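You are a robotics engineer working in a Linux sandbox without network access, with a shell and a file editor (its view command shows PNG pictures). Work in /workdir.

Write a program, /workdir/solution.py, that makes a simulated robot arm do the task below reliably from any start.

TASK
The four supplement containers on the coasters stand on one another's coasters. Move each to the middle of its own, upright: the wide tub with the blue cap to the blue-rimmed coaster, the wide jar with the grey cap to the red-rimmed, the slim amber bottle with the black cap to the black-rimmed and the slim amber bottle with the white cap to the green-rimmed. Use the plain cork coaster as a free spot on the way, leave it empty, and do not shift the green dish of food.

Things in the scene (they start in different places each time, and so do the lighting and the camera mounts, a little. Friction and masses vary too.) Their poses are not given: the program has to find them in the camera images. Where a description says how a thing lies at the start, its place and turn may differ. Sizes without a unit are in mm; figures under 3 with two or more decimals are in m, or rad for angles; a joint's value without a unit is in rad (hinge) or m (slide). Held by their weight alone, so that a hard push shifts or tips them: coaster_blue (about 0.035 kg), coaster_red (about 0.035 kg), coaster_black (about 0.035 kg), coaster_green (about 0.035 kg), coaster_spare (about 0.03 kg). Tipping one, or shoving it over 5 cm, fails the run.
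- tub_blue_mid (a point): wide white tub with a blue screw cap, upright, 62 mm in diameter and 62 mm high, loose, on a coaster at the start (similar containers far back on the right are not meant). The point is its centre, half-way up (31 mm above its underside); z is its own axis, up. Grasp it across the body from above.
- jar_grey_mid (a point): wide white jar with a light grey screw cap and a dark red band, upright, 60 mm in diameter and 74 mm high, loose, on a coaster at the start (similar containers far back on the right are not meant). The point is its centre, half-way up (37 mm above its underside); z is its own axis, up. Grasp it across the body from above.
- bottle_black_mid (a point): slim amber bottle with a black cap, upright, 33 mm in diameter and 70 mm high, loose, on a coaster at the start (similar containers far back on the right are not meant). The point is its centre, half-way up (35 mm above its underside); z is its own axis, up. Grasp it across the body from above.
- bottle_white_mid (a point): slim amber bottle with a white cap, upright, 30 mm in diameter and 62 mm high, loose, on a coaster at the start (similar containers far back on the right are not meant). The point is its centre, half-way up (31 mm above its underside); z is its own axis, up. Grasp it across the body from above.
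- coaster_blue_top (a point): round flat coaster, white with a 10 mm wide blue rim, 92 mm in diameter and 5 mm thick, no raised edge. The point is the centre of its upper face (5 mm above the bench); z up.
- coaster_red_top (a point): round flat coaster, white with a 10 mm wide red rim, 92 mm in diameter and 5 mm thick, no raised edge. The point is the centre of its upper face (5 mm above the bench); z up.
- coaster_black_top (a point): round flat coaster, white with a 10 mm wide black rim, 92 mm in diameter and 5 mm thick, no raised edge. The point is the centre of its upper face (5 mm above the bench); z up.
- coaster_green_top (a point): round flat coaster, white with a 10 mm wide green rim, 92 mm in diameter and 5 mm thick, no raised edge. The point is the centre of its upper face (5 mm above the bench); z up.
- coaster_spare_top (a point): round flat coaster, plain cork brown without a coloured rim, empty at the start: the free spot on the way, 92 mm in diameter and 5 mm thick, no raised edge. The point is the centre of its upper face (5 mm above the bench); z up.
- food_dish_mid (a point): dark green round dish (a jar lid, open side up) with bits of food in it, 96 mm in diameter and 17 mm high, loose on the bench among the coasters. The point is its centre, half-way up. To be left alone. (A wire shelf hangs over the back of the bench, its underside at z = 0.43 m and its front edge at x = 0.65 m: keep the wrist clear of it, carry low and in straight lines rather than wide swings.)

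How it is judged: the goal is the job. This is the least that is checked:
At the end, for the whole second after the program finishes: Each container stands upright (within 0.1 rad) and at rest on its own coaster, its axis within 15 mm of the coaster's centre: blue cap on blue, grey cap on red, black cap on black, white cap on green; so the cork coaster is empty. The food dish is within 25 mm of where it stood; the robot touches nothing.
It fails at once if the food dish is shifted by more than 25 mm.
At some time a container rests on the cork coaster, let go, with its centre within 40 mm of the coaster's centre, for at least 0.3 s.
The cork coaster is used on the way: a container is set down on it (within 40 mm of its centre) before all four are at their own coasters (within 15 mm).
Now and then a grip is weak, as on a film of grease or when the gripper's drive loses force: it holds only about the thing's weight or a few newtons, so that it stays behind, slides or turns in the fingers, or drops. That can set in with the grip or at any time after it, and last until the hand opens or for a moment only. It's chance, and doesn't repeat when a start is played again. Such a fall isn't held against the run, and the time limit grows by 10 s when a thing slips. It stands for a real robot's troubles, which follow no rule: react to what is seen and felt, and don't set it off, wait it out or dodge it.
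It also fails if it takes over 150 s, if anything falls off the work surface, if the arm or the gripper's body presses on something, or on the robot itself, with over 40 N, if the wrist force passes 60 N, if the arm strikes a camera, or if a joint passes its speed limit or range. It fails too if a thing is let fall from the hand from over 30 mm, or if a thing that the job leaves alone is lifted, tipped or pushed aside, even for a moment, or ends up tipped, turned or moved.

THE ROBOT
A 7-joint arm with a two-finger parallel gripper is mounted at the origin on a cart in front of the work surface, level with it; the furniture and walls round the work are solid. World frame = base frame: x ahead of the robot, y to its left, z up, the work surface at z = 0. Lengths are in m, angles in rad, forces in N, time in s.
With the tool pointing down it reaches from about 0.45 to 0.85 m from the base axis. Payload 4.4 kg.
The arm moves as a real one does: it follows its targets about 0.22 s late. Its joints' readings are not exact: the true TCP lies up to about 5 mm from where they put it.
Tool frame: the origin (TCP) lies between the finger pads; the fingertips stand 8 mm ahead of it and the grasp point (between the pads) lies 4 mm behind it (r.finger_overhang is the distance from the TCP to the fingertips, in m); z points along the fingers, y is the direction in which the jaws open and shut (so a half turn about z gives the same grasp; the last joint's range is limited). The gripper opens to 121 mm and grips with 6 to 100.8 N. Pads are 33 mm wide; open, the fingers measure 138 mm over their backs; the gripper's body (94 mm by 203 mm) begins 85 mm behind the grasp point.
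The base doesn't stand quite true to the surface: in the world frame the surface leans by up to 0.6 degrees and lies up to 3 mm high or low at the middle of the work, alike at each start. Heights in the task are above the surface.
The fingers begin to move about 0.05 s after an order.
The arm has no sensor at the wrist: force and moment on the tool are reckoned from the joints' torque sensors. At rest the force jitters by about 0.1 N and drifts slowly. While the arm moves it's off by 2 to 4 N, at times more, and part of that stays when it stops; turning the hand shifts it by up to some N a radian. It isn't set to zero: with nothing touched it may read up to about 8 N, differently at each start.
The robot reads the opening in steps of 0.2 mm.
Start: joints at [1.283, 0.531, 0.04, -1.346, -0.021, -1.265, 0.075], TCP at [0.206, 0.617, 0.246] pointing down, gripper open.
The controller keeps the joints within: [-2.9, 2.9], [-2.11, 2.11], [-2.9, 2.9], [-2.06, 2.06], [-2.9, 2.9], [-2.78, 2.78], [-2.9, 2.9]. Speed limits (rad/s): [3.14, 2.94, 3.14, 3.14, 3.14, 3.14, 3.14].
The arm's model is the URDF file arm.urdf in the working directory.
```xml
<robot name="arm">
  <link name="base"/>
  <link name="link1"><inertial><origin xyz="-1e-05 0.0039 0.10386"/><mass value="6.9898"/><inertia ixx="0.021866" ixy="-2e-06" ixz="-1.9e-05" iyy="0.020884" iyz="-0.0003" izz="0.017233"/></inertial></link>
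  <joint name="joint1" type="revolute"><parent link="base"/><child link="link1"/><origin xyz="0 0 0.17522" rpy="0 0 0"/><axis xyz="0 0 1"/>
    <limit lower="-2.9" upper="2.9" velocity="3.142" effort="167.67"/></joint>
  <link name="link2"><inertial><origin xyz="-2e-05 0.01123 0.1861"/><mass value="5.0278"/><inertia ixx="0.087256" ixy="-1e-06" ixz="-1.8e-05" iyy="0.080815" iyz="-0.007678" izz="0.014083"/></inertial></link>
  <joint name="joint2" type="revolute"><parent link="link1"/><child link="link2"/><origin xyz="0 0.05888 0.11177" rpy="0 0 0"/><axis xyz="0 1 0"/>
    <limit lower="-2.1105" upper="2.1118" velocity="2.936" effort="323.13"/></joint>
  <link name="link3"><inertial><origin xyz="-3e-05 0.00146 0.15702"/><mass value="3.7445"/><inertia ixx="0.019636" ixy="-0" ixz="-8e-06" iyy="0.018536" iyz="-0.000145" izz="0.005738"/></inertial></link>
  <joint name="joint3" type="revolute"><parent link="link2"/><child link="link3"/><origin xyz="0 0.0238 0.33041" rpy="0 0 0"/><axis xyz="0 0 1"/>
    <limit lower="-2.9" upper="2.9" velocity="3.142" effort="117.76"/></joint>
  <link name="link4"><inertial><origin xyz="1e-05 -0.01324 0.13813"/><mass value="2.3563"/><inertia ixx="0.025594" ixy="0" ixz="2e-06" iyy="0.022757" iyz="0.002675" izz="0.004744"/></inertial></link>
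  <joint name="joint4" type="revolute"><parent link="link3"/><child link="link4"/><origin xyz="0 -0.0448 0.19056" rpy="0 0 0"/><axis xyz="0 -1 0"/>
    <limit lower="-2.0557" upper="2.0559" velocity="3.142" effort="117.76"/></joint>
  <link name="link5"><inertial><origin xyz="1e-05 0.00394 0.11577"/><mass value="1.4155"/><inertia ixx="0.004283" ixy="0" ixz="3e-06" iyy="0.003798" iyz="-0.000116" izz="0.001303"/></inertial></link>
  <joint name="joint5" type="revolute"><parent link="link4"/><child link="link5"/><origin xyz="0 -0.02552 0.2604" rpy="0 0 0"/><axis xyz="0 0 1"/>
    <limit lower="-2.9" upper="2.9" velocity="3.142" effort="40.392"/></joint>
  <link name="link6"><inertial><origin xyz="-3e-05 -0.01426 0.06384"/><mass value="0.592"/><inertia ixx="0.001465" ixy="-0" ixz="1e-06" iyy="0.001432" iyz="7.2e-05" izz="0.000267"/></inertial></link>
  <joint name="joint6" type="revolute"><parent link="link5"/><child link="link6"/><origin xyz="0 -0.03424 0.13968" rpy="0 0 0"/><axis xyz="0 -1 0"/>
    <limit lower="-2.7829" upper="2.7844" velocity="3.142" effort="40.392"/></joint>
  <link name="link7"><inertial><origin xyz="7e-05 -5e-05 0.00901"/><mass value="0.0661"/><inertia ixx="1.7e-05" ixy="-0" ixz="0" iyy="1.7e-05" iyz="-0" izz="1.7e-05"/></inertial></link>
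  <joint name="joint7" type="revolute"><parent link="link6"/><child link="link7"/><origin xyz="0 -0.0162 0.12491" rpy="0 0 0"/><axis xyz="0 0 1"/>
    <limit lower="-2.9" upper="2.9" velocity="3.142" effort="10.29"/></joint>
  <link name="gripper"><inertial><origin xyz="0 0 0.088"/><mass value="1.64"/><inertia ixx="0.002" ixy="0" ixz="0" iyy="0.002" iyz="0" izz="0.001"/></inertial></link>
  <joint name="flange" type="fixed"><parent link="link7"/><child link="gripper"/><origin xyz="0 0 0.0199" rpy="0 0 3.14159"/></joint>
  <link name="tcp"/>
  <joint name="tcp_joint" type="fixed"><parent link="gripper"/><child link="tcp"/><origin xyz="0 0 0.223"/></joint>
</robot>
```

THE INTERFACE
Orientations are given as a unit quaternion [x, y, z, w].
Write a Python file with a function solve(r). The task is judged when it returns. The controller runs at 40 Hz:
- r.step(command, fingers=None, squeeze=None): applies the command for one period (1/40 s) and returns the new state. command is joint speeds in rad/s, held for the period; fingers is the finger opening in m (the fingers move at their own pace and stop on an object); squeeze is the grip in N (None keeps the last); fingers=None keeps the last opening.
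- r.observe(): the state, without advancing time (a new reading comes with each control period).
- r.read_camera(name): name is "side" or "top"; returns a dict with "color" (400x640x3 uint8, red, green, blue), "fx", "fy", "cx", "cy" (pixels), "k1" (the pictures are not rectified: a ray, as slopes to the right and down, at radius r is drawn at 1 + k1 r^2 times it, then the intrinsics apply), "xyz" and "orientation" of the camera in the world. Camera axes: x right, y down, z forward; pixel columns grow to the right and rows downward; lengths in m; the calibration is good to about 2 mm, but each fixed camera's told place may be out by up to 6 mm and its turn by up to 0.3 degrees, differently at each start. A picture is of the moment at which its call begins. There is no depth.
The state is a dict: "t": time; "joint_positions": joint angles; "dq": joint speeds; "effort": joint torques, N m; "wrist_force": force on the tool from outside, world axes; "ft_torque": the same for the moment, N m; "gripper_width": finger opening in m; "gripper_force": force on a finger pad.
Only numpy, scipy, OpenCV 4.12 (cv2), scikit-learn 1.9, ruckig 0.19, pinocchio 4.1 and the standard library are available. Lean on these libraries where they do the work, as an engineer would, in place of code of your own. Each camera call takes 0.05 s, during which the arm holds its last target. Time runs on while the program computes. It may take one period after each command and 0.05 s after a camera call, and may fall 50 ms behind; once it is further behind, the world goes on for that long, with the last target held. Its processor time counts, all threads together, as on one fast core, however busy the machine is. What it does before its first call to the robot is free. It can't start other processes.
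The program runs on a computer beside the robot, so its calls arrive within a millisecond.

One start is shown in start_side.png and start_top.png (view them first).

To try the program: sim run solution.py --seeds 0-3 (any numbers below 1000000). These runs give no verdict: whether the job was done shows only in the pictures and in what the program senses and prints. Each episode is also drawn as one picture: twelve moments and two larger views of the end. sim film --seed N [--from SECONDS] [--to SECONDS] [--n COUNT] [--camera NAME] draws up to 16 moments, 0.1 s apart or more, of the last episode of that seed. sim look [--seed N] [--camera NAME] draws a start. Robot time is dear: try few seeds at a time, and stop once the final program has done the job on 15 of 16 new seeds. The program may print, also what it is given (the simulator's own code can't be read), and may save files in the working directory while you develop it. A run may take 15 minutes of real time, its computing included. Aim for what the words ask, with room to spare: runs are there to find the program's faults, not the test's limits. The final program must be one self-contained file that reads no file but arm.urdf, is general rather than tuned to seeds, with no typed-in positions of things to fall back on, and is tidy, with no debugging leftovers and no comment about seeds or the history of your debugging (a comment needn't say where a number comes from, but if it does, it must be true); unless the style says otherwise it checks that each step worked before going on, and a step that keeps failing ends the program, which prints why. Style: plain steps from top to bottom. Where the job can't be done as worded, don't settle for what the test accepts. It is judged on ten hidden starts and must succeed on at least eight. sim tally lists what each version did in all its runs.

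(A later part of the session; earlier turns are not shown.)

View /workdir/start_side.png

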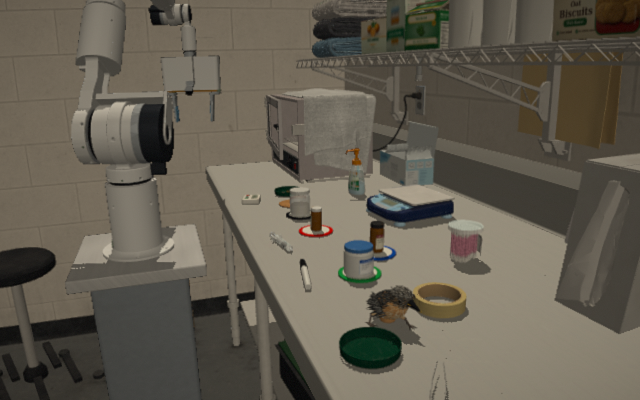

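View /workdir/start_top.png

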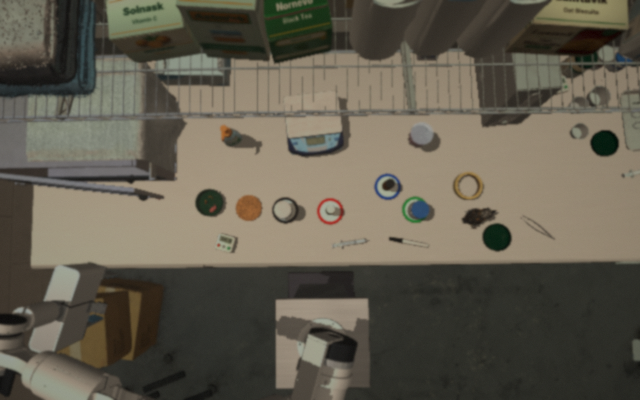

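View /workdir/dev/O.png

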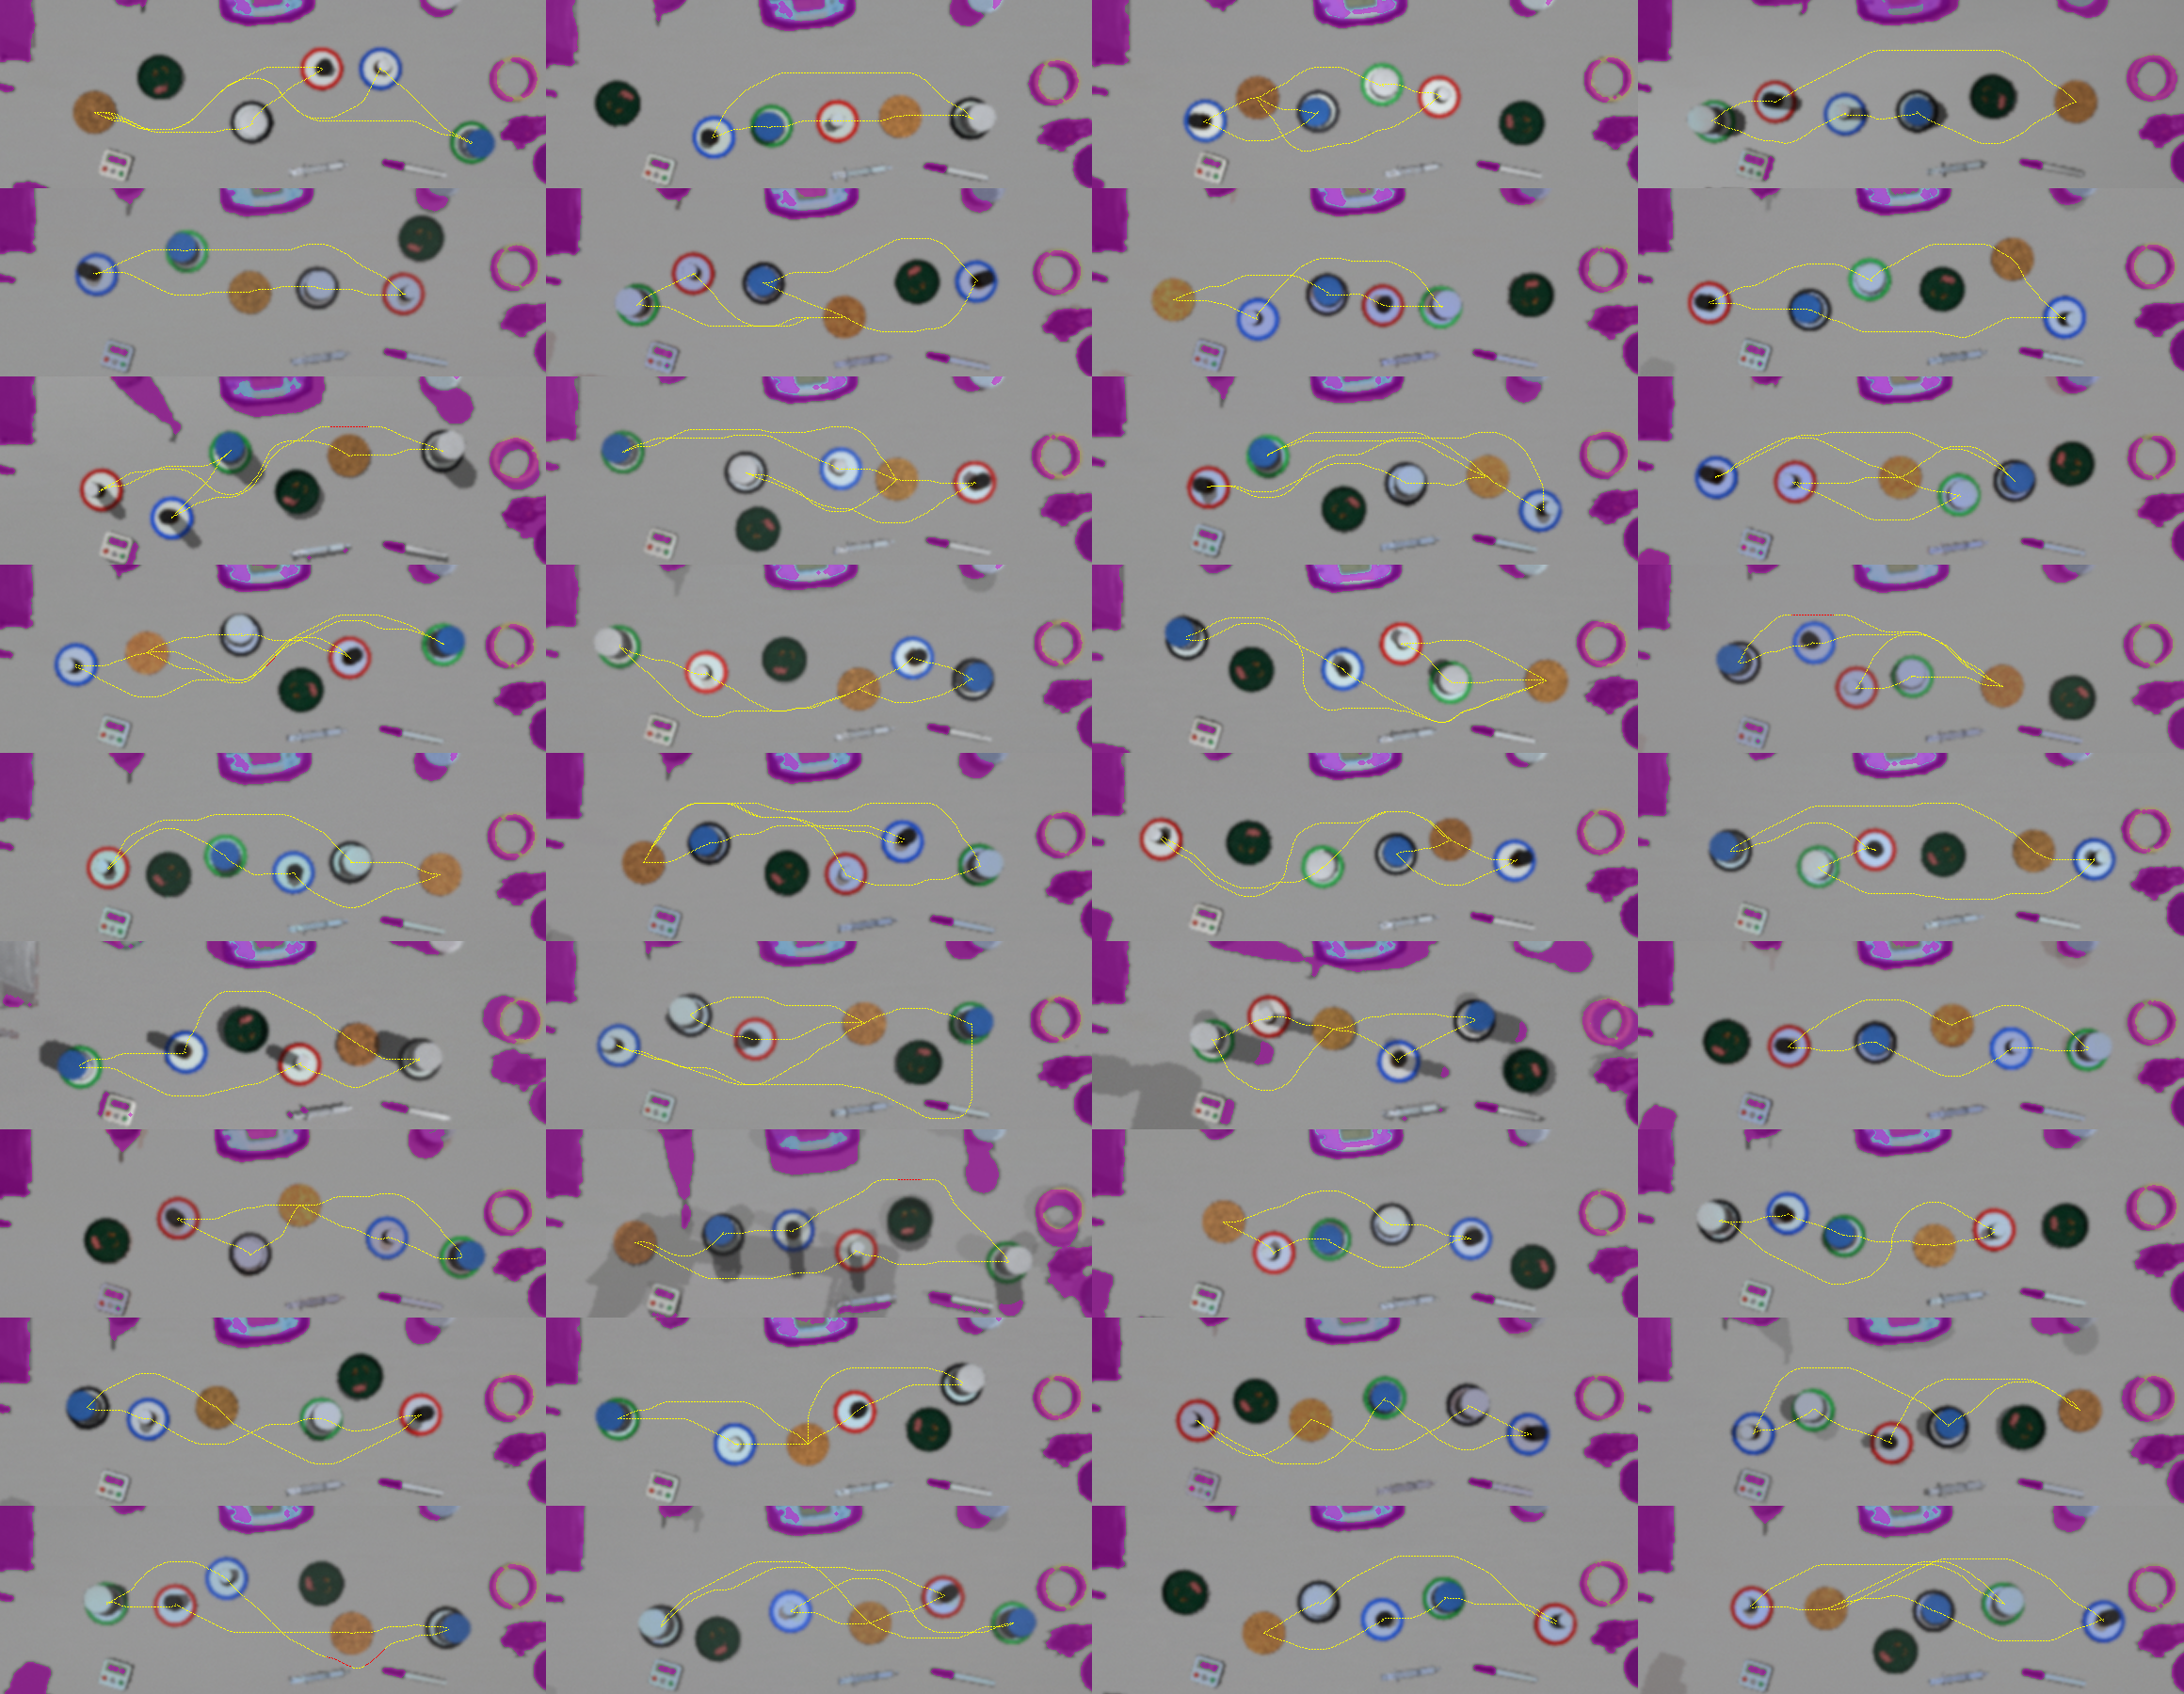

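```bash
cd /workdir; cat > b.py <<'E'
import pickle,numpy as np,cv2,solution as S
class R:
    def __init__(s,d): s.d=d;s.i=0
    def read_camera(s,n): s.i+=1;return s.d[n][s.i%2]
ims=[]
S.MAX_MISFIT=1
for f in ['dev/h_1799218628506894866.pkl','dev/h_1799218629413206165.pkl']:
    r=R(pickle.load(open(f,'rb')));v=S.take_view(r);c=S.find_discs(v);print(c);c.pop('dish');print(S.identify_containers(v,c))
    ims.append(np.clip(v.picture*140,0,255).astype('u1')[::-1,::-1][50:250,50:-50])
cv2.imwrite('dev/O.png',cv2.resize(np.vstack(ims)[...,::-1],None,fx=3,fy=3,interpolation=cv2.INTER_CUBIC))
E
python b.py
```

View /workdir/dev/O.png

```text
{'dish': array([ 0.48 , -0.218]), 'red': array([ 0.43 , -0.396]), 'cork': array([ 0.492, -0.082]), 'green': array([0.536, 0.218]), 'blue': array([0.45 , 0.036]), 'black': array([ 0.524, -0.498])}
({'blue-capped tub': 'green', 'grey-capped jar': 'black', 'black-capped bottle': 'red', 'white-capped bottle': 'blue'}, {'blue-capped tub': Sighting(xy=array([0.53673493, 0.21733761]), shadow=array([-0.00783434,  0.03492779]), misfit=np.float64(0.06605902539423722)), 'grey-capped jar': Sighting(xy=array([ 0.52895134, -0.51632093]), shadow=array([-0.00899485,  0.03946713]), misfit=np.float64(0.1752751473508486)), 'black-capped bottle': Sighting(xy=array([ 0.4357178 , -0.39639239]), shadow=array([-0.00639688,  0.04441944]), misfit=np.float64(0.08097519431112747)), 'white-capped bottle': Sighting(xy=array([0.45050804, 0.03017271]), shadow=array([-0.00630329,  0.03812099]), misfit=np.float64(0.06622162401662661))})
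{'dish': array([ 0.532, -0.1  ]), 'red': array([0.558, 0.394]), 'cork': array([ 0.524, -0.312]), 'green': array([0.47, 0.22]), 'blue': array([0.504, 0.094]), 'black': array([ 0.532, -0.502])}
({'blue-capped tub': 'black', 'grey-capped jar': 'green', 'black-capped bottle': 'blue', 'white-capped bottle': 'red'}, {'blue-capped tub': Sighting(xy=array([ 0.55019272, -0.53580444]), shadow=array([-0.02723196,  0.05000826]), misfit=np.float64(0.18364428855772078)), 'grey-capped jar': Sighting(xy=array([0.46724423, 0.2189894 ]), shadow=array([-0.01557272,  0.01355665]), misfit=np.float64(0.04548846399972907)), 'black-capped bottle': Sighting(xy=array([0.50403401, 0.09426558]), shadow=array([-0.01687267,  0.01458893]), misfit=np.float64(0.05566566926139382)), 'white-capped bottle': Sighting(xy=array([0.55373693, 0.39110284]), shadow=array([-0.01283305,  0.01216825]), misfit=np.float64(0.06657351711387012))})
```

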